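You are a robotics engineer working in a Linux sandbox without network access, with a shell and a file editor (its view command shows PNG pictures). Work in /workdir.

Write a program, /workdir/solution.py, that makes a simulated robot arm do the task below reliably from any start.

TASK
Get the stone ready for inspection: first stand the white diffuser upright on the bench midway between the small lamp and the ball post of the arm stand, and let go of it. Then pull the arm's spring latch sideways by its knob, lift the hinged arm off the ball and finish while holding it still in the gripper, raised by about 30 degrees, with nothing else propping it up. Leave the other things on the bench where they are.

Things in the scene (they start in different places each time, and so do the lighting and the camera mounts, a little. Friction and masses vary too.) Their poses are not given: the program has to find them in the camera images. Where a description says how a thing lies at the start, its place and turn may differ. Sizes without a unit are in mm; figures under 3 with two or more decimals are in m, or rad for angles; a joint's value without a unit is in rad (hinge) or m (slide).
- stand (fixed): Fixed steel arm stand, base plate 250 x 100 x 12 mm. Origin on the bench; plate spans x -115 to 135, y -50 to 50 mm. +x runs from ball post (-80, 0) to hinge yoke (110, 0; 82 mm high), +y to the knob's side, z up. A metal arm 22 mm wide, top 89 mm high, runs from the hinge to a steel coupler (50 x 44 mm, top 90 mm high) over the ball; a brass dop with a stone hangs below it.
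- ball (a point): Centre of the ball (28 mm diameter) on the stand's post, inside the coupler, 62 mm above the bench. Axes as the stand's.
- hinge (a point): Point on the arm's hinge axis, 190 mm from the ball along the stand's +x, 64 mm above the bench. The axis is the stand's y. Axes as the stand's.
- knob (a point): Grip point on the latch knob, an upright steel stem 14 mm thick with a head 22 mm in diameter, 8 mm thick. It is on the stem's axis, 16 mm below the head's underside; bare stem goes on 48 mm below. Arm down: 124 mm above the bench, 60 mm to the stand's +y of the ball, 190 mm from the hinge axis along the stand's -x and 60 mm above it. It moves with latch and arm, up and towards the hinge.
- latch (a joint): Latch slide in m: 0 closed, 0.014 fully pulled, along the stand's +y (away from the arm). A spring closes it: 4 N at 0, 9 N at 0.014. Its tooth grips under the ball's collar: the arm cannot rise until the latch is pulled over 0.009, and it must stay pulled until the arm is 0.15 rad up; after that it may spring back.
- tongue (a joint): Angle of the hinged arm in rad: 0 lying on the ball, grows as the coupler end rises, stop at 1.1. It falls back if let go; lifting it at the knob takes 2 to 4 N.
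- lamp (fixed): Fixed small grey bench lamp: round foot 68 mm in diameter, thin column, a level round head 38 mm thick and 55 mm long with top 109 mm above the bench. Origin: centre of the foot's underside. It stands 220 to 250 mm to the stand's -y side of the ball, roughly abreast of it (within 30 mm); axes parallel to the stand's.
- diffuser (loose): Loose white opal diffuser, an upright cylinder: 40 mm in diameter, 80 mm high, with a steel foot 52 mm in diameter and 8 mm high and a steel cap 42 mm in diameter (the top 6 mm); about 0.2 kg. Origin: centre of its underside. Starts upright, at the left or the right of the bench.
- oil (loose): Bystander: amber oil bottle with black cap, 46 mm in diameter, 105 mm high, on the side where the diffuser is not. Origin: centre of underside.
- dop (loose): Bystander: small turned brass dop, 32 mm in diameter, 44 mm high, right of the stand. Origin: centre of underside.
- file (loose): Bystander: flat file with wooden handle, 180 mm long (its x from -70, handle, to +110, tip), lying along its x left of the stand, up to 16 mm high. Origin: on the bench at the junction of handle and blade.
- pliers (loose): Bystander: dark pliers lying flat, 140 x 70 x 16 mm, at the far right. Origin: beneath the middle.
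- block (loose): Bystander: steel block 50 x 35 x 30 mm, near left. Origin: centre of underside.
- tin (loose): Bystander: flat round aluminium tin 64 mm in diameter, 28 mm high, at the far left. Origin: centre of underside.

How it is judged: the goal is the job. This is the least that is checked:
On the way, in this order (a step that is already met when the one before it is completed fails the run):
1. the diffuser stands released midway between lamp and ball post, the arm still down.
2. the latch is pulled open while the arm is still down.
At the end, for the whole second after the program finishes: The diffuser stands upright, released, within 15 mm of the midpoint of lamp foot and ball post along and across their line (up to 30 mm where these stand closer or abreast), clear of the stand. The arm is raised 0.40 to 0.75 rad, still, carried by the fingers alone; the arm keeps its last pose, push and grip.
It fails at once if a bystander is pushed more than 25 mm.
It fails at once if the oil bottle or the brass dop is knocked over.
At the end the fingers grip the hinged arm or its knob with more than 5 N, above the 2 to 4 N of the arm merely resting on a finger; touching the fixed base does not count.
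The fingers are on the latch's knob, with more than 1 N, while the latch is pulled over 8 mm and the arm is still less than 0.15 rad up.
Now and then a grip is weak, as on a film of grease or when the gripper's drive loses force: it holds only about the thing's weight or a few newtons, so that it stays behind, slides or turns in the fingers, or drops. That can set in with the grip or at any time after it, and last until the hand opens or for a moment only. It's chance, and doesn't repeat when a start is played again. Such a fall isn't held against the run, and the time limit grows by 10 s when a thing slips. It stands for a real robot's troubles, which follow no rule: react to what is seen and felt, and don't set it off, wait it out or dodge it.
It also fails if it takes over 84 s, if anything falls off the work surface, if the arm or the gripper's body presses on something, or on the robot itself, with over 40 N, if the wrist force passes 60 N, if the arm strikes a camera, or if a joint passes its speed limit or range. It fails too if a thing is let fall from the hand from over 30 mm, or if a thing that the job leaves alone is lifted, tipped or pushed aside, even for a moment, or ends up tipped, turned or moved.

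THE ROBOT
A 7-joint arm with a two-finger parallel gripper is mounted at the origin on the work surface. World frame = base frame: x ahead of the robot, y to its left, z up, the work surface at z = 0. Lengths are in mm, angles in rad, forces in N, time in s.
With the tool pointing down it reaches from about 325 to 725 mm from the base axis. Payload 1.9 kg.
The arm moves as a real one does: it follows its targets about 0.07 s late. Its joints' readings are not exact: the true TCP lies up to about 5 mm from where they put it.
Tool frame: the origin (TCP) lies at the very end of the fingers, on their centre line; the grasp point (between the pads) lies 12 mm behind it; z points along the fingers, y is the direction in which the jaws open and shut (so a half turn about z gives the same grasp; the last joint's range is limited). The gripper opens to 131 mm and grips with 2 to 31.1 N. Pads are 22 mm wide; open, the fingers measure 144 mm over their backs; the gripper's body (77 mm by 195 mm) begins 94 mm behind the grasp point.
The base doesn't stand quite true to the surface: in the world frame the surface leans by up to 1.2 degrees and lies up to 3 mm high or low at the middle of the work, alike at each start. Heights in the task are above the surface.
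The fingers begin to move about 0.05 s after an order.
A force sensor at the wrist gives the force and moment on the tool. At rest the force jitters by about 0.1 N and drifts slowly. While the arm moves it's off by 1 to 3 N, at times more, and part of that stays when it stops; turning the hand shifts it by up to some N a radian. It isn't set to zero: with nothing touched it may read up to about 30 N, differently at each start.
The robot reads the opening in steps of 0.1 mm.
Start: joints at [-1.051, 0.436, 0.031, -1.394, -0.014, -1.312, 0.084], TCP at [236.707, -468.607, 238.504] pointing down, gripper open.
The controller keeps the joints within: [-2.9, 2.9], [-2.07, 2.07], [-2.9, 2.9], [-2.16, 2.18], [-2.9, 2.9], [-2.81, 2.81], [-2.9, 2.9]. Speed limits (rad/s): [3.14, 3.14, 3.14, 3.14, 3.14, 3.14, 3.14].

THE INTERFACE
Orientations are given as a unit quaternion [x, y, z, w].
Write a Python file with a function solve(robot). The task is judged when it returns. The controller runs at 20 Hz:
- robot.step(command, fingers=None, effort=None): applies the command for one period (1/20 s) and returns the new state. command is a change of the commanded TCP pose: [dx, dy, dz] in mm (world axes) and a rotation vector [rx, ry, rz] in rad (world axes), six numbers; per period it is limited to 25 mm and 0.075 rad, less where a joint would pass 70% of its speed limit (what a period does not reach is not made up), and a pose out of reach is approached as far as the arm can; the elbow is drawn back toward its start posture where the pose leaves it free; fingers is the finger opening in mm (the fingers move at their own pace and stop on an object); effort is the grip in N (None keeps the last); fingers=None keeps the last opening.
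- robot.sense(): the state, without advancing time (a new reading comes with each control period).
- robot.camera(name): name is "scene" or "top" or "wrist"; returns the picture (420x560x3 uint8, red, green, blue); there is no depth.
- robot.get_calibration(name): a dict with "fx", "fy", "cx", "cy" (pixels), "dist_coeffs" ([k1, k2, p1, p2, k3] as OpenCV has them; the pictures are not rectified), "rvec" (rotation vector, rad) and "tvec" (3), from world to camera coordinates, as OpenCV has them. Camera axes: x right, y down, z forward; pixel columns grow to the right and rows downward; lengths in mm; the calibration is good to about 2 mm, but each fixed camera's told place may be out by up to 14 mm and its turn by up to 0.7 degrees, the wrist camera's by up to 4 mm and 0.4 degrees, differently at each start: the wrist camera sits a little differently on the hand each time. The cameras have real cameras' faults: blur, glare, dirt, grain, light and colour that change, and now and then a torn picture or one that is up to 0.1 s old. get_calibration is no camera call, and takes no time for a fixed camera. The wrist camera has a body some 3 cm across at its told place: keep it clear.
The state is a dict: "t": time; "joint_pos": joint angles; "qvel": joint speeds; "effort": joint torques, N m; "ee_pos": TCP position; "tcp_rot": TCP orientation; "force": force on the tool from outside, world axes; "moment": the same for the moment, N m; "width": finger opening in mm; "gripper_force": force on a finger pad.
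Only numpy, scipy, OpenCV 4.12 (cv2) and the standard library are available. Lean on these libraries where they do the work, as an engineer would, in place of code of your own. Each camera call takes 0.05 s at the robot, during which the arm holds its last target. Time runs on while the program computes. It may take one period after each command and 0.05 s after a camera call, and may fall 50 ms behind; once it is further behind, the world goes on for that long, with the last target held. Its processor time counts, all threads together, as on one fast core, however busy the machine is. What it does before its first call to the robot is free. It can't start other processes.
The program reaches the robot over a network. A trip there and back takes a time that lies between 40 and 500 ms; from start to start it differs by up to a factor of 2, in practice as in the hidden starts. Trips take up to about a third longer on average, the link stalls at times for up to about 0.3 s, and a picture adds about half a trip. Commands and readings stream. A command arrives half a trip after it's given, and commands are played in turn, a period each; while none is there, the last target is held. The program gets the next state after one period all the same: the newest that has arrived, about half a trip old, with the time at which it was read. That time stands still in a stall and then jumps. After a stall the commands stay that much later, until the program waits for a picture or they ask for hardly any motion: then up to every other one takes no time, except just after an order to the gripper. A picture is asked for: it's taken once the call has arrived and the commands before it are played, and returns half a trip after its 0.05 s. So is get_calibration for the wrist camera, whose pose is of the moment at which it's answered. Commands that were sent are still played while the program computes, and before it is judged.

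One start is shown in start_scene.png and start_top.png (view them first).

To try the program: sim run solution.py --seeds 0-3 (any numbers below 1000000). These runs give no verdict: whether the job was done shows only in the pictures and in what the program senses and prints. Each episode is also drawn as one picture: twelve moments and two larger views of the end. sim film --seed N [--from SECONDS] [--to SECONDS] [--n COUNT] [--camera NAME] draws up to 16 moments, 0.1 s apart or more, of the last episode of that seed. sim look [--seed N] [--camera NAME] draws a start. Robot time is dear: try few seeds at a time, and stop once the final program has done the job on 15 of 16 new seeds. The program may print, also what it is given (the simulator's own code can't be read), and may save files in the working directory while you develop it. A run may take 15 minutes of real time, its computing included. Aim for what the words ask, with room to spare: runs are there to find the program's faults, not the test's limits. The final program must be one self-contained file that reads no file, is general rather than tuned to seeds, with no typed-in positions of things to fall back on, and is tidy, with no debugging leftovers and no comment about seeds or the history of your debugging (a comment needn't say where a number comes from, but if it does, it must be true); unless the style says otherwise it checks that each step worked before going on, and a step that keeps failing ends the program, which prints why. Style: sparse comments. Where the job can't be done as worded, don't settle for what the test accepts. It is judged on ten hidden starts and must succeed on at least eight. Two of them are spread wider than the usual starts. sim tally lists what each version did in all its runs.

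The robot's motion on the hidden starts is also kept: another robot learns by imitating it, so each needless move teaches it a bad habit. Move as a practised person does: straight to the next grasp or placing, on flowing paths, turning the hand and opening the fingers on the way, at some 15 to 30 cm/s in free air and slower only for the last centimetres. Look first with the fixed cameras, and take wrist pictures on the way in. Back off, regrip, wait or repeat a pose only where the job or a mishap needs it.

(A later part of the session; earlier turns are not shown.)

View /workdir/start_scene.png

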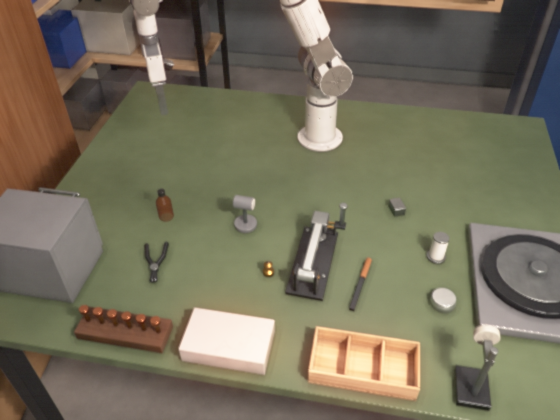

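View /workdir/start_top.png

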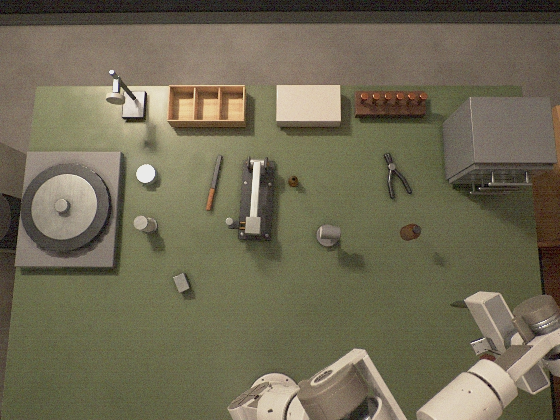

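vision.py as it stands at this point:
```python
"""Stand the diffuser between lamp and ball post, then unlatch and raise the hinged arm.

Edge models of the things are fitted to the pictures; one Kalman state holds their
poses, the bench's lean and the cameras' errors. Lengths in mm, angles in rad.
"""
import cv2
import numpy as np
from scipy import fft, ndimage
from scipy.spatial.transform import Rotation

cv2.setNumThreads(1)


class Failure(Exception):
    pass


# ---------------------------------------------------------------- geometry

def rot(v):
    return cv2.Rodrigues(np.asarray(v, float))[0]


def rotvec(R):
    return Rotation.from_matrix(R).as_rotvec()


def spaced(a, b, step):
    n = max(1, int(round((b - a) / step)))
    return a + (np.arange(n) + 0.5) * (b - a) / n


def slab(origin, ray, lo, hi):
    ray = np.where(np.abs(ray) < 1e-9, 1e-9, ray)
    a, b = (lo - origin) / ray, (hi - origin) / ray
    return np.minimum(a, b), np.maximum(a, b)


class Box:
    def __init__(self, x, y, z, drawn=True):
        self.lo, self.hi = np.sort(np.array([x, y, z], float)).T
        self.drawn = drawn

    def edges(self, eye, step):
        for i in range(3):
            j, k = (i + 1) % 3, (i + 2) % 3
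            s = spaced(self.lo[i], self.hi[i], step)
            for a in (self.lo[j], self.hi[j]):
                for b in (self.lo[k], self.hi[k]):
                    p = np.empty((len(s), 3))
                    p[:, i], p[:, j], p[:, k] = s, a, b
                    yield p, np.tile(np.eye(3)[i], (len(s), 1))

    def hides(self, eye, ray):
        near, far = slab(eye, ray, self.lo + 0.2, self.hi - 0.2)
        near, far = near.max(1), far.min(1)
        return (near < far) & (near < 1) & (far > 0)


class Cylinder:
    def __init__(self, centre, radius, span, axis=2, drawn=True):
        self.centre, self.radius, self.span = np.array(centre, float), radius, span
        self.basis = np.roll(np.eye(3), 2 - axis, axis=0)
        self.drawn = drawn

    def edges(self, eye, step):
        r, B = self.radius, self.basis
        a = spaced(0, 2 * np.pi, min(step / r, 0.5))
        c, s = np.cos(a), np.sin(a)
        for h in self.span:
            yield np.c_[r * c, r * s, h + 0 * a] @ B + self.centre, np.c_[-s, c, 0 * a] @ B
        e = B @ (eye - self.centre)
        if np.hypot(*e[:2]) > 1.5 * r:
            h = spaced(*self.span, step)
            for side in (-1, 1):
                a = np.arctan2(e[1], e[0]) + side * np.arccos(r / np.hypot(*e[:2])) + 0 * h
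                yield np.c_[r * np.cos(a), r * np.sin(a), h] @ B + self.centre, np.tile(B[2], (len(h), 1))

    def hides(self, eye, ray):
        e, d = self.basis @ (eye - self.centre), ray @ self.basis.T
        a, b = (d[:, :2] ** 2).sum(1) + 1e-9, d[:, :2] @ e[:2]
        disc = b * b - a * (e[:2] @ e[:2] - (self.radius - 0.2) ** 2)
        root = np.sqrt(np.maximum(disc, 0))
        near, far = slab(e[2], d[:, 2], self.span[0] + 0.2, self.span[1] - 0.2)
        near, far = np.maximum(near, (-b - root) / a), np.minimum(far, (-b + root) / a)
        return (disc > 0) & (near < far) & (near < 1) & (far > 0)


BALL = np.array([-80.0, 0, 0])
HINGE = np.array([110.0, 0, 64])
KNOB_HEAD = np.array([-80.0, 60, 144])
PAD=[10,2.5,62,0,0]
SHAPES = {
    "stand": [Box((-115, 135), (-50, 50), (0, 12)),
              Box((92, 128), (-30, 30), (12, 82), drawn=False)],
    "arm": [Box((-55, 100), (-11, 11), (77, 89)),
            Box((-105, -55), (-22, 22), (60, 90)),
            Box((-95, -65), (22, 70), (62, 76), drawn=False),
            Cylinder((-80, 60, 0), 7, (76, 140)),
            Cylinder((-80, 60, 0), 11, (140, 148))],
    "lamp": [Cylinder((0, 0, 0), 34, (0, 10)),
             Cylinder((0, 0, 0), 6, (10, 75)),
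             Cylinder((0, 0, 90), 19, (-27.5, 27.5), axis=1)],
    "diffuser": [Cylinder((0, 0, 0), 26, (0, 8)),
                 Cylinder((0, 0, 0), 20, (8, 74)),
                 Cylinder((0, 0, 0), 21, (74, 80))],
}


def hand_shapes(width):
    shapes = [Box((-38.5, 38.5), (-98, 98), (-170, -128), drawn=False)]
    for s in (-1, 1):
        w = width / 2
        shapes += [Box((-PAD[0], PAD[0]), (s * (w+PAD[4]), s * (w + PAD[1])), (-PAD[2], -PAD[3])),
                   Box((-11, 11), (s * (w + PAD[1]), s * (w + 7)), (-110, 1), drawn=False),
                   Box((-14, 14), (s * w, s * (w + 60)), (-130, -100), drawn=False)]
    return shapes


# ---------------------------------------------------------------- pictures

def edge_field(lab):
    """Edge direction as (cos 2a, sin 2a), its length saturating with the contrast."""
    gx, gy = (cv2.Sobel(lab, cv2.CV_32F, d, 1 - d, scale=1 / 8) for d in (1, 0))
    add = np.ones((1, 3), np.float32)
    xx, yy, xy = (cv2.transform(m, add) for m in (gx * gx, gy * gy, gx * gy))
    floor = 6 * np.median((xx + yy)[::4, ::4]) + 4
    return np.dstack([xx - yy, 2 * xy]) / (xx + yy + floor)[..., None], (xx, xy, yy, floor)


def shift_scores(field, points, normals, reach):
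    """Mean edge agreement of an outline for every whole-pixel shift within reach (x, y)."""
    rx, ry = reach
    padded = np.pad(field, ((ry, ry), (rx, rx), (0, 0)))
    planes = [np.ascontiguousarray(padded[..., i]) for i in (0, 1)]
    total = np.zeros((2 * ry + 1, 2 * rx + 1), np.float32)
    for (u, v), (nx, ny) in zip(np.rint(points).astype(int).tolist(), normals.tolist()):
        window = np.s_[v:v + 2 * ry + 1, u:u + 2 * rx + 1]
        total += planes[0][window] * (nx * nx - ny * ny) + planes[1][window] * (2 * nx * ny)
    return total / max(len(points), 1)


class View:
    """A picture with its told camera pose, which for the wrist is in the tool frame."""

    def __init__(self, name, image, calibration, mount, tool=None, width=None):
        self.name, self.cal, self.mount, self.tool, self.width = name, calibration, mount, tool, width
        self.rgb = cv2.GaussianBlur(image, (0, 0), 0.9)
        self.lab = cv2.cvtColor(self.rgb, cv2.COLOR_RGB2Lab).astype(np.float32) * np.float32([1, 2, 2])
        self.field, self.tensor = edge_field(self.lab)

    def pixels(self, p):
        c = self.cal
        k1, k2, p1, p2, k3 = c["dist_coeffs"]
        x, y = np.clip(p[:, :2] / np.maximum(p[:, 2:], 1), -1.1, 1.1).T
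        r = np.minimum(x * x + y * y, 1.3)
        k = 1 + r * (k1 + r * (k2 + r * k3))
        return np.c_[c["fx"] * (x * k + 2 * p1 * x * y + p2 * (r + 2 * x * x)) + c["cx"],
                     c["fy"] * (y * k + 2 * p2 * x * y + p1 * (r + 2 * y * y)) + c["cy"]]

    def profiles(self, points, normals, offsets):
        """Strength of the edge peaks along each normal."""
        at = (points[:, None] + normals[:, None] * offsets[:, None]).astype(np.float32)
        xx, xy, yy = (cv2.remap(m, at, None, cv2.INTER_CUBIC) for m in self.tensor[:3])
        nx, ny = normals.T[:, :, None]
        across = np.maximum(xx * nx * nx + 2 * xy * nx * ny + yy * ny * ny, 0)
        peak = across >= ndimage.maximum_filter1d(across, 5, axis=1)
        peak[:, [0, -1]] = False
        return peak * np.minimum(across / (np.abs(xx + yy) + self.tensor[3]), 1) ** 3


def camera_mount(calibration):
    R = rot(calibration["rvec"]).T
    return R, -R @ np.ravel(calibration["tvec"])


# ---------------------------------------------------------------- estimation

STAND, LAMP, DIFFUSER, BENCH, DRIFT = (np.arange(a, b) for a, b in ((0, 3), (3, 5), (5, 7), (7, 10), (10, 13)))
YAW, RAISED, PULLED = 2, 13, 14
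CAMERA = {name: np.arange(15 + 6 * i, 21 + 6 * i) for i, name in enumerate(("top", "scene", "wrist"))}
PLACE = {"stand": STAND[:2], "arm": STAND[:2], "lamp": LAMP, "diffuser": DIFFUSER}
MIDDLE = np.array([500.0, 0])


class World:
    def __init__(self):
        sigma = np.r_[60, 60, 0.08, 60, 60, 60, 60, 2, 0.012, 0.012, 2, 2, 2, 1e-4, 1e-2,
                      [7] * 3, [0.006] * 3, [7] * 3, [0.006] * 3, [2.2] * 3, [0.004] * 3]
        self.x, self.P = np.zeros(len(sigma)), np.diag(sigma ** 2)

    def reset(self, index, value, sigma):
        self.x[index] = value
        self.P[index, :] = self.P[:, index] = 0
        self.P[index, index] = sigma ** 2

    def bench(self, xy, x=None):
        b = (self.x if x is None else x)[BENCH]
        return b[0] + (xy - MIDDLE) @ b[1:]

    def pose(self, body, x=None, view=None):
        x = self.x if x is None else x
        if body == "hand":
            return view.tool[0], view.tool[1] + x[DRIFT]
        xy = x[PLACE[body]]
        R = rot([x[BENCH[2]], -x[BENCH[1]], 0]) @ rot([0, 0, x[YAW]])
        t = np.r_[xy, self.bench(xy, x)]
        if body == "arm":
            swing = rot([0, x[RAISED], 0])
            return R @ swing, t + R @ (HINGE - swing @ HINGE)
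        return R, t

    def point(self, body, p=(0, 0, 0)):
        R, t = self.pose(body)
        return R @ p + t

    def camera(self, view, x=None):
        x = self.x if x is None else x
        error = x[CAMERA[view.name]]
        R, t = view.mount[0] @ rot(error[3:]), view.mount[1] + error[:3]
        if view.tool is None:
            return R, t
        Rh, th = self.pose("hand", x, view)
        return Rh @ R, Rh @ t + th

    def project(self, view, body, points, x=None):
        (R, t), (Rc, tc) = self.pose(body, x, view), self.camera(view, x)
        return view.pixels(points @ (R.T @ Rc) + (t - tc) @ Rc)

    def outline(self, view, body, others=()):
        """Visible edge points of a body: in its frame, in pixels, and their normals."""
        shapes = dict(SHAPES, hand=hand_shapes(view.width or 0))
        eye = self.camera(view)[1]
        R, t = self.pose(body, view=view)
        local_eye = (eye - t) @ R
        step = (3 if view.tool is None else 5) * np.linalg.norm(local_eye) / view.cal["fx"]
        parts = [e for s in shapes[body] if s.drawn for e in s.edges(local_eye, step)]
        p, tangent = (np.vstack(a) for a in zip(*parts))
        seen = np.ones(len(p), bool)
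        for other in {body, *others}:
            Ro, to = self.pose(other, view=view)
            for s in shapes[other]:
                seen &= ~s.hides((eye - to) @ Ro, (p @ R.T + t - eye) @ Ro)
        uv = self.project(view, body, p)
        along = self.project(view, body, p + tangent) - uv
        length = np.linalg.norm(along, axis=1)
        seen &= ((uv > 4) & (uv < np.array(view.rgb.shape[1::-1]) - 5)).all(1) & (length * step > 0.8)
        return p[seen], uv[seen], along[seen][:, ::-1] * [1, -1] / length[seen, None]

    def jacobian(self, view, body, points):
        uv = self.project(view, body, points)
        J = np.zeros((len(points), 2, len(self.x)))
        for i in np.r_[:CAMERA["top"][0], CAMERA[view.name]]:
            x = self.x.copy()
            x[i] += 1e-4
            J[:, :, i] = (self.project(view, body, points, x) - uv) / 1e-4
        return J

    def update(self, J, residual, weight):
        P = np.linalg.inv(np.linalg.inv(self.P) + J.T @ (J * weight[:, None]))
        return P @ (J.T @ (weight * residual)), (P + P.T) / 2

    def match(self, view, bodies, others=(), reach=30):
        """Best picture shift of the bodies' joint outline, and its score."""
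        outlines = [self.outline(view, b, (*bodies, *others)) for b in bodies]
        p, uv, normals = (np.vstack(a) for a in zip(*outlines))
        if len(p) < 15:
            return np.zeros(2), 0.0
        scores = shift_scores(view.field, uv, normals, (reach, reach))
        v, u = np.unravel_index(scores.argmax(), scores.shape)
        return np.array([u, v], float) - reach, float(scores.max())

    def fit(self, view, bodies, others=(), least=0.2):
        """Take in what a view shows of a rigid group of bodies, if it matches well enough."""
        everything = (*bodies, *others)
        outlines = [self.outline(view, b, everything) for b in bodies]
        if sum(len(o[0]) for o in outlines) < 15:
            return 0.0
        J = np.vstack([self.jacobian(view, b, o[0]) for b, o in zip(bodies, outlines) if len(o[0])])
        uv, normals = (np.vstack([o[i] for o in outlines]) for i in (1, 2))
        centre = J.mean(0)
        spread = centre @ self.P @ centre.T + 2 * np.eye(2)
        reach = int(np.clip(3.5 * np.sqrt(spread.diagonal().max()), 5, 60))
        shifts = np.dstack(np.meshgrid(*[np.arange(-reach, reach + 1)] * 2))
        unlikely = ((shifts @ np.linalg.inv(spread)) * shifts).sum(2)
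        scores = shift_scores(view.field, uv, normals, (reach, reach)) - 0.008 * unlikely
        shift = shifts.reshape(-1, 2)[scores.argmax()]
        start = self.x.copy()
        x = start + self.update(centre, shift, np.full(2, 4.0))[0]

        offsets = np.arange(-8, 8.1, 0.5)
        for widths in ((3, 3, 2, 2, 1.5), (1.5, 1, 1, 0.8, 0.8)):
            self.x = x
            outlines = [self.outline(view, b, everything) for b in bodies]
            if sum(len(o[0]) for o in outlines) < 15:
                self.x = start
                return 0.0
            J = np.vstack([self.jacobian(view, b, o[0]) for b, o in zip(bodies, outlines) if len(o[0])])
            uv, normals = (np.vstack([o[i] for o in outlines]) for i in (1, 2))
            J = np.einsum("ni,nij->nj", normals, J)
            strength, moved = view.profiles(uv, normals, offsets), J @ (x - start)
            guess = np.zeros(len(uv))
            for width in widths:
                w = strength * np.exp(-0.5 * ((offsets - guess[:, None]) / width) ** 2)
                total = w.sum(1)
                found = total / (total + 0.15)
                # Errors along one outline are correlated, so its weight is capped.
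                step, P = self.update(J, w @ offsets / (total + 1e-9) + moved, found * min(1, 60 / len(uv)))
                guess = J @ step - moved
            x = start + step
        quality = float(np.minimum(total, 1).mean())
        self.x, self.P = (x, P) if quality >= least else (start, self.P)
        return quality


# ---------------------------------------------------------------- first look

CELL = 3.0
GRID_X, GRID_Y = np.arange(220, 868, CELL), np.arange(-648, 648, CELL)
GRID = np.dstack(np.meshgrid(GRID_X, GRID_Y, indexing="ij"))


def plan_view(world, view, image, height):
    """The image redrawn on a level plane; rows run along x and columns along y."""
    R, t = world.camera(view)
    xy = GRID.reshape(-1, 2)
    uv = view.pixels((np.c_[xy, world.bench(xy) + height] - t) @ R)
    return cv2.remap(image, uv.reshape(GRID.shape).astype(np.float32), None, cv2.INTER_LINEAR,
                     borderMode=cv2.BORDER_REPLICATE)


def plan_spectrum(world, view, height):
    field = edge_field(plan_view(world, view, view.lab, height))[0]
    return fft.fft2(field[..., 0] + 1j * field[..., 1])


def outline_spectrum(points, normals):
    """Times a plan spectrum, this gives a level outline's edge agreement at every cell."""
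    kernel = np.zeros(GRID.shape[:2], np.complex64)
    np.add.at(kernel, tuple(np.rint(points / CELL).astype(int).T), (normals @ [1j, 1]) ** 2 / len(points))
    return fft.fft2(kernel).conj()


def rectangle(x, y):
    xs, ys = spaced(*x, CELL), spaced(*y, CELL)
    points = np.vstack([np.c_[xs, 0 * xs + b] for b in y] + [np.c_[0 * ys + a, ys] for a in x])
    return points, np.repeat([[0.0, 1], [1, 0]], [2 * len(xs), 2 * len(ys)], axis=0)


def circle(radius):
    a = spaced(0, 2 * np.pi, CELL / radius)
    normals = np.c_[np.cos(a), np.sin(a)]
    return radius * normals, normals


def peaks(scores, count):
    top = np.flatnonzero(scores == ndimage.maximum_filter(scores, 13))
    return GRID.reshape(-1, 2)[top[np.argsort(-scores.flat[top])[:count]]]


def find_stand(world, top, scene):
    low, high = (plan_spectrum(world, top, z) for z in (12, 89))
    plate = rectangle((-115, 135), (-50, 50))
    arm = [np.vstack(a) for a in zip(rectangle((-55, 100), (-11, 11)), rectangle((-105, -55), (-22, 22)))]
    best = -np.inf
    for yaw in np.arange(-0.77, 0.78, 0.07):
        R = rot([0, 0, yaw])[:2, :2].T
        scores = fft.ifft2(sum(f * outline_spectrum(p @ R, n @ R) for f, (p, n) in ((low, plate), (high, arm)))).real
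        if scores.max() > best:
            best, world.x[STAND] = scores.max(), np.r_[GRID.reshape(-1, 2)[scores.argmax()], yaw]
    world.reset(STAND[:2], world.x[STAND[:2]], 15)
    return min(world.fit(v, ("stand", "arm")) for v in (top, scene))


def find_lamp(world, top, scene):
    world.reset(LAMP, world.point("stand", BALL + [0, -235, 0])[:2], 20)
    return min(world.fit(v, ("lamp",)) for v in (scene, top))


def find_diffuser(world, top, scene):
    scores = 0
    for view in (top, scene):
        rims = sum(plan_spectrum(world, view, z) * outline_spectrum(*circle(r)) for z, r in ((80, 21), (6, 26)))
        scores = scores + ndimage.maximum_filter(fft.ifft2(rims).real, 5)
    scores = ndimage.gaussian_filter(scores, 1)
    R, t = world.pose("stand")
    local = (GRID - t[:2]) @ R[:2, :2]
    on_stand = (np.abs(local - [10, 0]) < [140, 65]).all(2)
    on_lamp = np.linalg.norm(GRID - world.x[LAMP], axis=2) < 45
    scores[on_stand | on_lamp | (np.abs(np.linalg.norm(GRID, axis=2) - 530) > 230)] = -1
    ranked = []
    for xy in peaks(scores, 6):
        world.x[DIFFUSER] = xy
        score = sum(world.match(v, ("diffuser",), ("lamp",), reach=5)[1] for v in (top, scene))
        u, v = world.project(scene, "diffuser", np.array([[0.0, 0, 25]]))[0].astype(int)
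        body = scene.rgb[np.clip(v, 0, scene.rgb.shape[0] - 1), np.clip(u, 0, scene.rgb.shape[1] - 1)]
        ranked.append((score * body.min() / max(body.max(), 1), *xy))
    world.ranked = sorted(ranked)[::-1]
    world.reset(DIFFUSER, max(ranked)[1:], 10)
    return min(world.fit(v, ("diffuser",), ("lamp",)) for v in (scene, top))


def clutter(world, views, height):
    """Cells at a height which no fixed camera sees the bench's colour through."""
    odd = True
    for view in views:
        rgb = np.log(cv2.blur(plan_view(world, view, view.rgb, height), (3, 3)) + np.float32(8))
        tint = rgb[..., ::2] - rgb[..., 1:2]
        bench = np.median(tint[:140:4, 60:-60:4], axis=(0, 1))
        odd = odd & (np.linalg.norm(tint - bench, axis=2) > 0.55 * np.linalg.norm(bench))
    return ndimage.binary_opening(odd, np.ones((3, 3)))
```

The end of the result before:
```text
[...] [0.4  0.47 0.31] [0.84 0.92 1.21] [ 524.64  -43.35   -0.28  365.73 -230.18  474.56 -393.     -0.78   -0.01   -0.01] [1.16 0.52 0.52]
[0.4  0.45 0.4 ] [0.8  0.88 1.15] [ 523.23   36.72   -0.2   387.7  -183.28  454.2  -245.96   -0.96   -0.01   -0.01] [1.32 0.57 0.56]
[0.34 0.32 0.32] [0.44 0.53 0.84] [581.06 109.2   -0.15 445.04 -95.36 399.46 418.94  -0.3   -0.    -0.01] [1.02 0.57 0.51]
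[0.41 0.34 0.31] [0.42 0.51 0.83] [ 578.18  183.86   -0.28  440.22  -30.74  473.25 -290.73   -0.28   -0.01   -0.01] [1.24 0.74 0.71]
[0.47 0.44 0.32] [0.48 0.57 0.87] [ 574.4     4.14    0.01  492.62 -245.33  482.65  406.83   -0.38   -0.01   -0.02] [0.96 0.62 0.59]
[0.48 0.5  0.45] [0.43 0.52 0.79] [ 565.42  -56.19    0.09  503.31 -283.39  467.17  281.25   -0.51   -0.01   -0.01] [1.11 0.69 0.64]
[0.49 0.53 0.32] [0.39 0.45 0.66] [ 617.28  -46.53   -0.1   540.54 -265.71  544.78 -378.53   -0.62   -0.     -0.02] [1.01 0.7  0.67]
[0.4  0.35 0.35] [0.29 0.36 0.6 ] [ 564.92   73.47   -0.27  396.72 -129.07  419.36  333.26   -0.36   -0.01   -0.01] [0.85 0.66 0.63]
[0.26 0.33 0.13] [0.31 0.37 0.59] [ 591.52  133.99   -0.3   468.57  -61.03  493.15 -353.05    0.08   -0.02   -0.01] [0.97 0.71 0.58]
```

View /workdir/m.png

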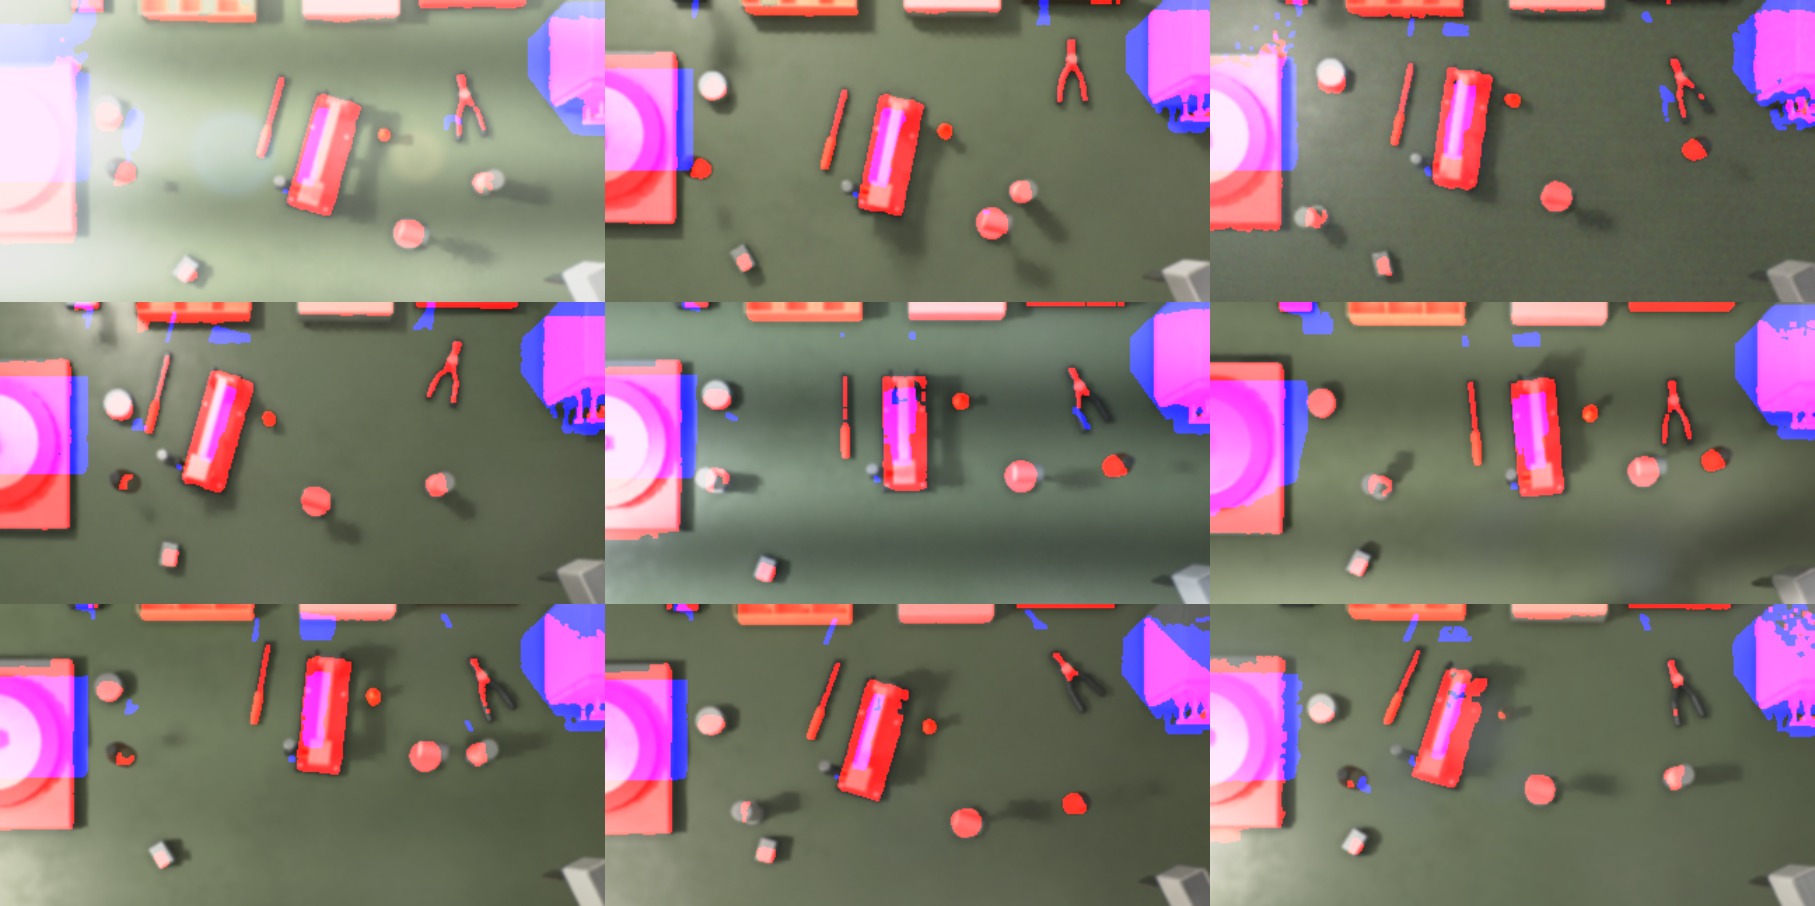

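```bash
cd /workdir; python3 - <<'E'
s=open('vision.py').read()
def rep(a,b,n=1):
    global s
    assert a in s,a
    s=s.replace(a,b)
rep("PAD=[10,2.5,62,0,0]\n","")
rep("Box((-PAD[0], PAD[0]), (s * (w+PAD[4]), s * (w + PAD[1])), (-PAD[2], -PAD[3]))","Box((-9.7, 9.7), (s * (w + 0.2), s * (w + 2.8)), (-64, -2.5))")
rep("(s * (w + PAD[1]), s * (w + 7))","(s * (w + 2.8), s * (w + 7))")
rep('''            Box((-105, -55), (-22, 22), (60, 90)),
            Box((-95, -65), (22, 70), (62, 76), drawn=False),
            Cylinder((-80, 60, 0), 7, (76, 140)),
            Cylinder((-80, 60, 0), 11, (140, 148))],''','''            Box((-105, -55), (-22, 22), (60, 90))],
    "knob": [Box((-95, -65), (22, 70), (62, 76), drawn=False),
             Cylinder((-80, 60, 0), 7, (76, 140)),
             Cylinder((-80, 60, 0), 11, (140, 148))],''')
rep('''

def hand_shapes''','''WHOLE_STAND = ("stand", "arm", "knob")
EVERYTHING = (*SHAPES, "hand")


def hand_shapes''')
rep('''YAW, RAISED, PULLED = 2, 13, 14
CAMERA = {name: np.arange(15 + 6 * i, 21 + 6 * i)''','''YAW, RAISED, PULLED, LIFTED = 2, 13, 14, 15
CAMERA = {name: np.arange(16 + 6 * i, 22 + 6 * i)''')
rep('''PLACE = {"stand": STAND[:2], "arm": STAND[:2], "lamp": LAMP, "diffuser": DIFFUSER}''','''PLACE = dict.fromkeys(WHOLE_STAND, STAND[:2]) | {"lamp": LAMP, "diffuser": DIFFUSER}''')
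rep("1e-4, 1e-2,","0.002, 0.1, 0.1,")
rep('''        if body == "arm":
            swing = rot([0, x[RAISED], 0])
            return R @ swing, t + R @ (HINGE - swing @ HINGE)
''','''        if body == "diffuser":
            return R, t + x[LIFTED] * UP
        if body in ("arm", "knob"):
            swing = rot([0, x[RAISED], 0])
            slide = [0, x[PULLED] if body == "knob" else 0, 0]
            return R @ swing, t + R @ (HINGE - swing @ HINGE + slide)
''')
rep("BALL = np","UP = np.array([0.0, 0, 1])\nBALL = np")
rep('''    def bench(self''','''    def loosen(self, index, sigma):
        self.P[index, index] += sigma ** 2

    def bench(self''')
rep('''        R, t = self.pose(body)
        return R @ p + t
''','''        """Where the robot's own readings would put a point of a body."""
        R, t = self.pose(body)
        return R @ p + t - self.x[DRIFT]

    def midpoint(self):
        return (self.point("stand", BALL) + self.point("lamp")) / 2
''')
a=s.index("    def match(");b=s.index("# ---------------------------------------------------------------- first look")
s=s[:a]+'''    def agreement(self, view, bodies, others=(), reach=5):
        """How well the bodies' outline suits a view, given a few pixels of play."""
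        _, uv, normals = (np.vstack(a) for a in zip(*(self.outline(view, b, others) for b in bodies)))
        return float(shift_scores(view.field, uv, normals, reach).max()) if len(uv) >= FEWEST_POINTS else 0.0

    def scan(self, view, bodies, index, values, sigma):
        """Set one unknown to the value that suits a view best."""
        scores = []
        for self.x[index] in values:
            scores.append(self.agreement(view, bodies, EVERYTHING))
        self.reset(index, values[np.argmax(scores)], sigma)

    def linearise(self, view, bodies, others):
        outlines = [self.outline(view, b, (*bodies, *others)) for b in bodies]
        _, uv, normals = (np.vstack(a) for a in zip(*outlines))
        if len(uv) < FEWEST_POINTS:
            return None
        return uv, normals, np.vstack([self.jacobian(view, b, o[0]) for b, o in zip(bodies, outlines) if len(o[0])])

    def fit(self, view, bodies, others=()):
        """Take in what a view shows of some bodies; returns whether they were seen."""
        model = self.linearise(view, bodies, others)
        if model is None:
            return False
        uv, normals, J = model
        centre = J.mean(0)
        spread = centre @ self.P @ centre.T + 2 * np.eye(2)
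        reach = int(np.clip(3.5 * np.sqrt(spread.diagonal().max()), 5, 90))
        shifts = np.dstack(np.meshgrid(*[np.arange(-reach, reach + 1)] * 2))
        unlikely = ((shifts @ np.linalg.inv(spread)) * shifts).sum(2)
        scores = shift_scores(view.field, uv, normals, reach) - 0.008 * unlikely
        start = self.x
        self.x = start + self.update(centre, shifts.reshape(-1, 2)[scores.argmax()], np.full(2, 4.0))[0]

        offsets, quality = np.arange(-8, 8.1, 0.5), 0
        for widths in ((3, 3, 2, 2, 1.5), (1.5, 1, 1, 0.8, 0.8)):
            model = self.linearise(view, bodies, others)
            if model is None:
                quality = 0
                break
            uv, normals, J = model
            J = np.einsum("ni,nij->nj", normals, J)
            strength, moved = view.profiles(uv, normals, offsets), J @ (self.x - start)
            guess = np.zeros(len(uv))
            for width in widths:
                w = strength * np.exp(-0.5 * ((offsets - guess[:, None]) / width) ** 2)
                total = w.sum(1)
                # Errors along one outline are correlated, so its weight is capped.
                weight = total / (total + 0.15) * min(1, 60 / len(uv))
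                step, P = self.update(J, w @ offsets / (total + 1e-9) + moved, weight)
                guess = J @ step - moved
            self.x, quality = start + step, np.minimum(total, 1).mean()
        self.quality = quality
        if quality < LEAST_QUALITY:
            self.x = start
            return False
        self.P = P
        return True


'''+s[b:]
rep("MIDDLE = np.array([500.0, 0])\n","MIDDLE = np.array([500.0, 0])\nFEWEST_POINTS, LEAST_QUALITY = 20, 0.12\n")
a=s.index("def shift_scores");b=s.index("class View")
s=s[:a]+'''def shift_scores(field, points, normals, reach):
    """Mean edge agreement of an outline for every whole-pixel shift within reach."""
    a, b = (np.pad(field[..., i], reach) for i in (0, 1))
    size = 2 * reach + 1
    total = np.zeros((size, size), np.float32)
    for (u, v), (nx, ny) in zip(np.rint(points).astype(int).tolist(), normals.tolist()):
        window = np.s_[v:v + size, u:u + size]
        total += a[window] * (nx * nx - ny * ny) + b[window] * (2 * nx * ny)
    return total / len(points)


'''+s[b:]
rep('return min(world.fit(v, ("stand", "arm")) for v in (top, scene))','return all(world.fit(v, WHOLE_STAND) for v in (top, scene))')
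rep('return min(world.fit(v, ("lamp",)) for v in (scene, top))','return any([world.fit(v, ("lamp",)) for v in (scene, top)])')
rep('return min(world.fit(v, ("diffuser",), ("lamp",)) for v in (scene, top))','return max(ranked)[0] > 0.5 and any([world.fit(v, ("diffuser",), ("lamp",)) for v in (scene, top)])')
rep('world.match(v, ("diffuser",), ("lamp",), reach=5)[1]','world.agreement(v, ("diffuser",), ("lamp",))')
rep("    world.ranked = sorted(ranked)[::-1]\n","    world.ranked = sorted(ranked)[::-1]\n")
s+='''

def survey(robot):
    """Find everything with the fixed cameras; returns the world and its low and tall clutter."""
    for _ in range(TRIES):
        calibrations = {name: robot.get_calibration(name) for name in ("top", "scene")}
        views = [View(name, robot.camera(name), c, camera_mount(c)) for name, c in calibrations.items()]
        world = World()
        for missing, find in (("stand", find_stand), ("lamp", find_lamp), ("diffuser", find_diffuser)):
            if not find(world, *views):
                break
        else:
            low = clutter(world, views, 8) | clutter(world, views, 26)
            low &= np.linalg.norm(GRID - world.x[DIFFUSER], axis=2) > 42
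            return world, low, low & clutter(world, views, 130)
    raise Failure(f"the fixed cameras do not show the {missing}")


# ---------------------------------------------------------------- planning

SHOULDER, TOOL_LENGTH, WRIST_SPAN = np.array([0, 0, 282.0]), 339.0, (380.0, 765.0)
GRIP_HEIGHT, CARRY_HEIGHT, HOVER_HEIGHT, TRAVEL_HEIGHT = 26.0, 35.0, 120.0, 195.0
HEAD_DEPTH, LATCH_PULL, GOAL_ANGLE = 30.0, 12.5, 0.535


def pointing_down(yaw, tilt=0.0):
    return rot([0, 0, yaw]) @ rot([0, tilt, 0]) @ np.diag([1.0, -1, -1])


def reach_margin(p, R):
    span = np.linalg.norm(p - TOOL_LENGTH * R[:, 2] - SHOULDER, axis=-1)
    return np.minimum(span - WRIST_SPAN[0], WRIST_SPAN[1] - span)


def lookup(field, xy):
    return ndimage.map_coordinates(field, np.moveaxis((xy - GRID[0, 0]) / CELL, -1, 0), order=1, mode="nearest")


def distance_to(cells):
    return cv2.distanceTransform((~cells).astype(np.uint8), cv2.DIST_L2, 5) * CELL


def fixtures(world):
    """Cells under the stand, its latch and the lamp."""
    R, t = world.pose("stand")
    local = (GRID - t[:2]) @ R[:2, :2]
    return ((np.abs(local - [10, 0]) < [125, 50]).all(2) | (np.abs(local - KNOB_HEAD[:2]) < 16).all(2)
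            | (np.linalg.norm(GRID - world.x[LAMP], axis=2) < 34))


def grasp_yaw(world, low, tall):
    """The turn of the hand, near the stand's, that keeps fingers and body clear of the neighbours."""
    knob = np.linalg.norm(GRID - world.point("knob", KNOB_HEAD)[:2], axis=2) < 14
    fingers = np.array([(x, y) for x in (-11, 11) for y in (-46, -33, 33, 46)])
    body = np.vstack([rectangle((-39, 39), (-98, 98))[0], [(85, -16)]])
    low, tall = distance_to(low | fixtures(world)), distance_to(tall | knob)

    def cost(turn):
        R = rot([0, 0, world.x[YAW] + turn])[:2, :2].T
        gaps = [lookup(f, world.x[DIFFUSER] + p @ R).min() for f, p in ((low, fingers), (tall, body))]
        return 6 * abs(turn) + sum(max(25 - gap, 0) for gap in gaps)

    return world.x[YAW] + min(np.linspace(-1.4, 1.4, 29), key=cost)


def carry_route(world, low, start, goal):
    """A short curve round the things on the bench and the height to carry at; over them if none is free."""
    u = np.linspace(0, 1, 40)[:, None]
    chord = goal[:2] - start[:2]
    across = np.array([-chord[1], chord[0]]) / np.linalg.norm(chord)
    handles = [np.array([start[:2] + a * chord + b * across for a in along for b in np.linspace(-210, 210, 15)])
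               for along in ((0.0, 0.3, 0.6), (0.4, 0.7, 1.0))]
    curves = ((1 - u) ** 3 * start[:2] + u ** 3 * goal[:2] + 3 * u * (1 - u) ** 2 * handles[0][:, None, None]
              + 3 * u * u * (1 - u) * handles[1][None, :, None]).reshape(-1, len(u), 2)
    cells = np.dstack([GRID, np.full(GRID.shape[:2], GRIP_HEIGHT + CARRY_HEIGHT)])
    room = np.minimum(distance_to(fixtures(world)) - 26, reach_margin(cells, pointing_down(0)) + 20)
    gaps = [lookup(f, curves) for f in (room, distance_to(low) - 26)]
    legs = np.diff(curves, axis=1)
    bends = np.linalg.norm(np.diff(legs, axis=1), axis=2).sum(1)
    cost = np.linalg.norm(legs, axis=2).sum(1) + 2 * bends
    cost += 4 * (np.maximum(35 - gaps[0], 0) ** 2).mean(1) + 2 * (np.maximum(30 - gaps[1], 0) ** 2).mean(1)
    best = cost.argmin()
    if gaps[0][best].min() < min(12, gaps[0][best, 0] - 1):
        return start[:2] + u * chord, TRAVEL_HEIGHT - GRIP_HEIGHT
    return curves[best], CARRY_HEIGHT if gaps[1][best, 4:].min() > 8 else CARRY_HEIGHT + 25


def swung(world, p, R, angle):
    """A hand pose carried round the hinge with the arm."""
    turn, hinge = rot(angle * world.pose("stand")[0][:, 1]), world.point("stand", HINGE)
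    return hinge + turn @ (p - hinge), turn @ R


def knob_grasp(world):
    """The hand on the knob's head, leaning so that the whole lift is within reach."""
    head, rise = world.point("knob", KNOB_HEAD), GOAL_ANGLE - world.x[RAISED]

    def grasp(tilt):
        R = pointing_down(world.x[YAW], tilt + world.x[RAISED])
        return head + HEAD_DEPTH * R[:, 2], R

    def cost(tilt):
        margin = min(reach_margin(*swung(world, *grasp(tilt), a)) for a in (0, rise))
        return abs(tilt + 0.2) + max(25 - margin, 0) / 20

    return grasp(min(np.linspace(-0.6, 0, 13), key=cost))


def rounded(points, radius):
    """A polyline sampled about every millimetre, with its corners rounded."""
    points = np.array(points)
    s = np.r_[0, np.cumsum(np.linalg.norm(np.diff(points, axis=0), axis=1))]
    at = np.linspace(0, s[-1], int(s[-1]) + 3)
    path = np.column_stack([np.interp(at, s, c) for c in points.T])
    pad = int(4 * radius) + 1
    padded = np.pad(path, ((pad, pad), (0, 0)), mode="reflect", reflect_type="odd")
    return ndimage.gaussian_filter1d(padded, radius, axis=0)[pad:-pad]


def timed(path, top_speed, end_speed):
    """Fractions of a path to have covered at each period, easing off in bends and near the end."""
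    legs = np.diff(path, axis=0)
    ds = np.linalg.norm(legs, axis=1) + 1e-6
    curvature = np.linalg.norm(np.diff(legs / ds[:, None], axis=0), axis=1) / ds[1:]
    left = ds.sum() - np.cumsum(ds)[:-1]
    limit = np.minimum(np.sqrt(1.5 * ACCELERATION / (curvature + 1e-6)), end_speed + 5 * np.maximum(left - 8, 0))
    v = np.r_[0, np.minimum(limit, top_speed), 0]
    for i in range(len(ds)):
        v[i + 1] = min(v[i + 1], (v[i] ** 2 + 2 * ACCELERATION * ds[i]) ** 0.5)
    for i in reversed(range(len(ds))):
        v[i] = min(v[i], (v[i + 1] ** 2 + 2 * ACCELERATION * ds[i]) ** 0.5)
    t = np.r_[0, np.cumsum(2 * ds / (v[1:] + v[:-1]))]
    fractions = np.interp(np.linspace(0, t[-1], int(t[-1] / PERIOD) + 2), t, np.linspace(0, 1, len(t)))
    return np.convolve(np.r_[0, fractions, 1, 1], np.ones(3) / 3, "valid")


def ease(u):
    u = np.clip(u, 0, 1)
    return u * u * (3 - 2 * u)


# ---------------------------------------------------------------- the robot

PERIOD, ACCELERATION, SPEED, TURN_RATE = 0.05, 700.0, 280.0, 1.2


class Hand:
    def __init__(self, robot):
        self.robot, self.order = robot, (None, None)
        self.calibration = robot.get_calibration("wrist")
        self.sync()
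        R, t = camera_mount(self.calibration)
        self.mount, self.last_look = (self.R.T @ R, self.R.T @ (t - self.p)), self.p

    def sync(self):
        """With the arm at rest, take its readings as the commanded pose."""
        self.state = self.robot.sense()
        self.p, self.R = np.array(self.state["ee_pos"]), Rotation.from_quat(self.state["tcp_rot"]).as_matrix()
        self.forces = [self.state["force"]]

    def fingers(self, width, effort=None):
        self.order = width, effort

    def step(self, p, R):
        self.state = self.robot.step(np.r_[p - self.p, rotvec(R @ self.R.T)], *self.order)
        self.p, self.R, self.order = p, R, (None, None)
        self.forces = self.forces[-2:] + [self.state["force"]]

    def force(self):
        return np.mean(self.forces, axis=0)

    def wait(self, done, seconds):
        for _ in range(round(seconds / PERIOD)):
            self.step(self.p, self.R)
            if done():
                return True
        return False

    def play(self, pose_at, samples, alarm=None):
        """Pass through pose_at(sample), a sample each period; brakes and returns False on alarm."""
        for i, sample in enumerate(samples):
            self.step(*pose_at(sample))
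            if alarm and alarm():
                for ahead in (0.65, 1.0, 1.1):
                    self.step(*pose_at(np.interp(i + ahead, np.arange(len(samples)), samples)))
                return False
        return True

    def move(self, points, R=None, speed=SPEED, end_speed=SPEED, radius=15, turning=(0, 1), alarm=None):
        path, start = rounded([self.p, *points], radius), self.R
        turn = np.zeros(3) if R is None else rotvec(R @ start.T)
        samples = timed(path, speed, end_speed)
        share = ease((samples - turning[0]) / (turning[1] - turning[0]))
        stretch = np.diff(share).max() * np.linalg.norm(turn) / (TURN_RATE * PERIOD)
        if stretch > 1:
            samples = np.interp(np.linspace(0, 1, int(len(samples) * stretch) + 1),
                                np.linspace(0, 1, len(samples)), samples)

        def pose_at(u):
            p = np.array([np.interp(u, np.linspace(0, 1, len(path)), c) for c in path.T])
            return p, rot(turn * ease((u - turning[0]) / (turning[1] - turning[0]))) @ start

        return self.play(pose_at, samples, alarm)

    def bump(self, limit):
        """An alarm for a change of the wrist force from now on."""
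        rest = self.force()
        return lambda: np.linalg.norm(self.force() - rest) > limit

    def holds(self, thickness, effort):
        return abs(self.state["width"] - thickness) < 4 and self.state["gripper_force"] > 0.5 * effort

    def close(self, thickness, effort):
        self.fingers(0, effort)
        self.wait(lambda: self.holds(thickness, 1.7 * effort) or self.state["width"] < thickness - 6, 2)
        return self.holds(thickness, effort)

    def open(self, width):
        self.fingers(width)
        if not self.wait(lambda: self.state["width"] > width - 18, 3):
            raise Failure("the fingers do not open")

    def picture(self, world):
        self.wait(lambda: False, 0.15)
        image = self.robot.camera("wrist")
        self.sync()
        world.loosen(DRIFT, 0.3 + 0.004 * np.linalg.norm(self.p - self.last_look))
        self.last_look = self.p
        return View("wrist", image, self.calibration, self.mount, (self.R, self.p), self.state["width"])


# ---------------------------------------------------------------- the job

DIFFUSER_WIDTH, DIFFUSER_OPENING, DIFFUSER_EFFORT = 42.0, 76.0, 14.0
KNOB_WIDTH, KNOB_OPENING, KNOB_EFFORT = 22.0, 56.0, 20.0
PLACE_TOLERANCE = 8.0


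class Job:
    def __init__(self, robot):
        self.hand = Hand(robot)
        self.world, self.low, self.tall = survey(robot)

    def look(self, bodies, prepare=None):
        """Refine the world from the wrist camera, which must show the given bodies."""
        world = self.world
        for _ in range(TRIES):
            view = self.hand.picture(world)
            if self.hand.state["gripper_force"] < 1:
                world.fit(view, ("hand",))
            if prepare:
                prepare(view)
            if world.fit(view, bodies, EVERYTHING):
                for group in (WHOLE_STAND, ("lamp",)):
                    if group[0] not in bodies and bodies == ("diffuser",):
                        world.fit(view, group, EVERYTHING)
                self.hand.sync()
                return view
            world.loosen(PLACE[bodies[0]], 8)
        raise Failure(f"the wrist camera does not show the {bodies[0]}")

    def travel(self, goal, R, opening):
        """Go over the things on the bench to a pose above one of them."""
        hand, world = self.hand, self.world
        u = np.linspace(0, 1, 30)
        xy = hand.p[:2] + u[:, None] * (goal - hand.p)[:2]
        radius = np.linalg.norm(xy, axis=1, keepdims=True)
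        xy *= np.maximum(1, (radius ** 8 + 400.0 ** 8 * np.sin(np.pi * u)[:, None] ** 2) ** 0.125 / radius)
        floor = world.bench(xy)
        z = np.maximum(hand.p[2] + u * (goal - hand.p)[2], floor + HOVER_HEIGHT - 10)
        for thing, top in ((world.point("knob", KNOB_HEAD), 35), (world.point("lamp", (0, 0, 109)), 30)):
            z = np.maximum(z, thing[2] + top - 0.7 * np.maximum(np.linalg.norm(xy - thing[:2], axis=1) - 70, 0))
        z[-1] = goal[2]
        hand.fingers(opening)
        if not hand.move(np.c_[xy, z], R, turning=(0.15 if hand.p[2] > 150 else 0.4, 1), alarm=hand.bump(15)):
            raise Failure("the hand ran into something")

    def pick_diffuser(self):
        hand, world = self.hand, self.world
        R = pointing_down(grasp_yaw(world, self.low, self.tall))
        self.travel(world.point("diffuser", HOVER_HEIGHT * UP), R, DIFFUSER_OPENING)
        world.loosen(DIFFUSER, 3)
        self.look(("diffuser",))
        grip = world.point("diffuser", GRIP_HEIGHT * UP)
        above = np.r_[grip[:2], grip[2] + 70]
        return (hand.move([above, grip], R, speed=200, end_speed=60, radius=6, alarm=hand.bump(10))
                and hand.close(DIFFUSER_WIDTH, DIFFUSER_EFFORT))

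    def carry_diffuser(self):
        hand, world = self.hand, self.world
        start, goal = hand.p, world.midpoint()
        xy, height = carry_route(world, self.low, start, goal)
        route = np.c_[xy, world.bench(xy) - world.x[DRIFT[2]] + GRIP_HEIGHT + height]
        end = goal + (GRIP_HEIGHT + 25) * UP
        bump = hand.bump(15)
        carried = hand.move([*route[:-1], end] if height == CARRY_HEIGHT else [*route, end],
                            pointing_down(world.x[YAW]), speed=230, radius=12, turning=(0.1, 0.9),
                            alarm=lambda: bump() or not hand.holds(DIFFUSER_WIDTH, DIFFUSER_EFFORT))
        under = hand.state["ee_pos"] if not carried else hand.p
        world.reset(DIFFUSER, (under + world.x[DRIFT])[:2], 4 if carried else 25)
        return carried

    def set_down(self, target=None):
        """Stand the held diffuser on the bench, at the target or else where it is."""
        hand, world = self.hand, self.world
        hanging = hand.p[2] + world.x[DRIFT[2]] - world.bench(hand.p[:2]) - GRIP_HEIGHT
        world.reset(DIFFUSER, (hand.p + world.x[DRIFT])[:2], 4)
        self.look(("diffuser",), lambda view: world.scan(view, ("diffuser",), LIFTED,
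                                                         hanging - np.arange(0, min(hanging + 4, 50), 4), 2))
        shift = np.r_[(0, 0) if target is None else (target() - world.point("diffuser"))[:2], -world.x[LIFTED]]
        rest = hand.force()
        touched = lambda: hand.force()[2] - rest[2] > 3.5
        if hand.move([hand.p + shift * [1, 1, 0.6], hand.p + shift - 1.0 * UP], end_speed=25, radius=4, alarm=touched):
            if not hand.wait(touched, 0.1):
                hand.move([hand.p - 6 * UP], speed=10, alarm=touched)
        world.reset(DIFFUSER, world.x[DIFFUSER] + shift[:2], 3)
        world.reset(LIFTED, 0, 0.1)

    def place_diffuser(self):
        hand, world = self.hand, self.world
        if not self.pick_diffuser():
            print("no firm grip on the diffuser")
            hand.open(DIFFUSER_OPENING)
            world.loosen(DIFFUSER, 10)
            return False
        carried = self.carry_diffuser()
        if not carried:
            print("the diffuser slipped")
            hand.wait(lambda: False, 0.3)
        if hand.state["width"] > DIFFUSER_WIDTH - 6:
            self.set_down(world.midpoint if carried else None)
        hand.open(DIFFUSER_OPENING)
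        return carried

    def look_at_knob(self, disturbed):
        hand, world = self.hand, self.world
        p, R = knob_grasp(world)
        self.travel(p - (HEAD_DEPTH + (55 if disturbed else 40)) * R[:, 2], R, KNOB_OPENING + 10)
        world.loosen(STAND[:2], 1.5)
        find_angle = lambda view: world.scan(view, WHOLE_STAND[1:], RAISED, np.arange(0, 0.25, 0.02), 0.02)
        return self.look(WHOLE_STAND, find_angle if disturbed else None)

    def diffuser_in_place(self, view):
        world = self.world
        world.fit(view, ("lamp",), EVERYTHING)
        if not world.fit(view, ("diffuser",), EVERYTHING):
            self.look(("diffuser",))
        return np.linalg.norm((world.point("diffuser") - world.midpoint())[:2]) < PLACE_TOLERANCE

    def raise_arm(self):
        hand, world = self.hand, self.world
        p, R = knob_grasp(world)
        if not hand.move([p - (HEAD_DEPTH + 12) * R[:, 2], p], R, speed=170, end_speed=60, radius=6,
                         turning=(0, 0.5), alarm=hand.bump(10)):
            return False
        rest = hand.force()
        if not hand.close(KNOB_WIDTH, KNOB_EFFORT):
            return False
        side = world.pose("stand")[0][:, 1]
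        lost = lambda: not hand.holds(KNOB_WIDTH, KNOB_EFFORT)
        hand.move([p + LATCH_PULL * side], speed=30, alarm=lost)
        hand.wait(lambda: False, 0.4)
        print("pull", (hand.force() - rest) @ side)
        p = hand.p
        rise = GOAL_ANGLE - world.x[RAISED]
        ok = hand.play(lambda a: swung(world, p, R, a), rise * ease(np.linspace(0, 1, 34)),
                       lambda: lost() or np.linalg.norm(hand.force() - rest) > 25)
        world.reset(PULLED, LATCH_PULL, 1.5)
        self.look(WHOLE_STAND, lambda view: world.scan(view, WHOLE_STAND[1:], RAISED, np.arange(0.35, 0.6, 0.02), 0.02))
        print("raised", ok, world.x[RAISED], world.x[PULLED])
        return True

    def run(self):
        for _ in range(TRIES):
            if self.place_diffuser() and self.diffuser_in_place(self.look_at_knob(False)):
                break
        else:
            raise Failure("the diffuser could not be placed")
        self.raise_arm()


def solve(robot):
    try:
        Job(robot).run()
    except Failure as reason:
        print("stopped:", reason)
'''
rep("cv2.setNumThreads(1)\n","cv2.setNumThreads(1)\nTRIES = 4\n")
open('solution.py','w').write(s)
E
cat > devtail.py <<'E'


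import pickle as _pk, os as _os, time as _time
_solve = solve
class _Spy:
    def __init__(s, r): s.r, s.log, s.pics, s.ev, s.w = r, [], [], [], None
    def __getattr__(s, n): return getattr(s.r, n)
    def step(s, c, f=None, e=None):
        st = s.r.step(c, f, e); s.log.append((np.array(c), f, e, st)); return st
    def camera(s, n):
        im = s.r.camera(n); s.pics.append([n, im, s.r.sense()]); return im
def solve(robot):
    spy = _Spy(robot); fits = []; cals = {}
    gc = robot.get_calibration
    spy.get_calibration = lambda n: cals.setdefault(n, (gc(n), robot.sense()))[0]
    fit = World.fit if not hasattr(World, '_fit') else World._fit
    World._fit = fit
    def f(w, view, bodies, others=()):
        w.quality = -1; ok = fit(w, view, bodies, others); spy.w = w
        fits.append((len(spy.pics) - 1, view.name, bodies, ok, w.quality, w.x.copy(), view.mount, view.tool, view.width)); return ok
    World.fit = f
    try: _solve(spy)
    finally:
        n = len(_os.listdir('runs'))
        _pk.dump(dict(log=spy.log, pics=spy.pics, fits=fits, cals=cals), open('runs/%03d.pkl' % n, 'wb'))
        s = robot.sense(); w = spy.w
        print('run', n, 't %.1f w %.1f gf %.1f' % (s['t'], s['width'], s['gripper_force']), 'ang %.3f pull %.1f' % (w.x[RAISED], w.x[PULLED]),
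              'off', (w.point('diffuser') - w.midpoint()).round(1), 'stand', w.x[:3].round(2).tolist())
        print(' '.join('%d%s:%.2f' % (i, b[0][0], q) for i, _, b, ok, q, *_r in fits if q >= 0))
E
cat > go.sh <<'E'
cd /workdir; mkdir -p runs; cat solution.py devtail.py > dev.py; sim run dev.py --seeds $1
E
sh go.sh 0
```

```text
seed 0: ran (17.36 s, 0.72 s of it while the program computed)
  peaks (forces smoothed over 0.04 s; joint_speed as a share of its limit): {'wrist_N': 11.86, 'joint_speed': 0.33}
  printed:
    pull -7.42412117912489
    raised True 0.5013335918286627 10.971574296591513
    run 0 t 16.0 w 20.7 gf 20.0 ang 0.501 pull 11.0 off [ 1.3 -0.9 -0. ] stand [589.09, 137.06, -0.29]
    1s:0.45 1s:0.26 1l:0.35 1l:0.50 1d:0.14 1d:0.40 2h:0.56 2d:0.47 3d:0.30 3s:0.16 3l:0.33 4h:0.49 4s:0.49 4l:0.47 4d:0.41 5s:0.30
seed 0 drawn, picture: /workdir/pics/film_10_0.png
1 run
```

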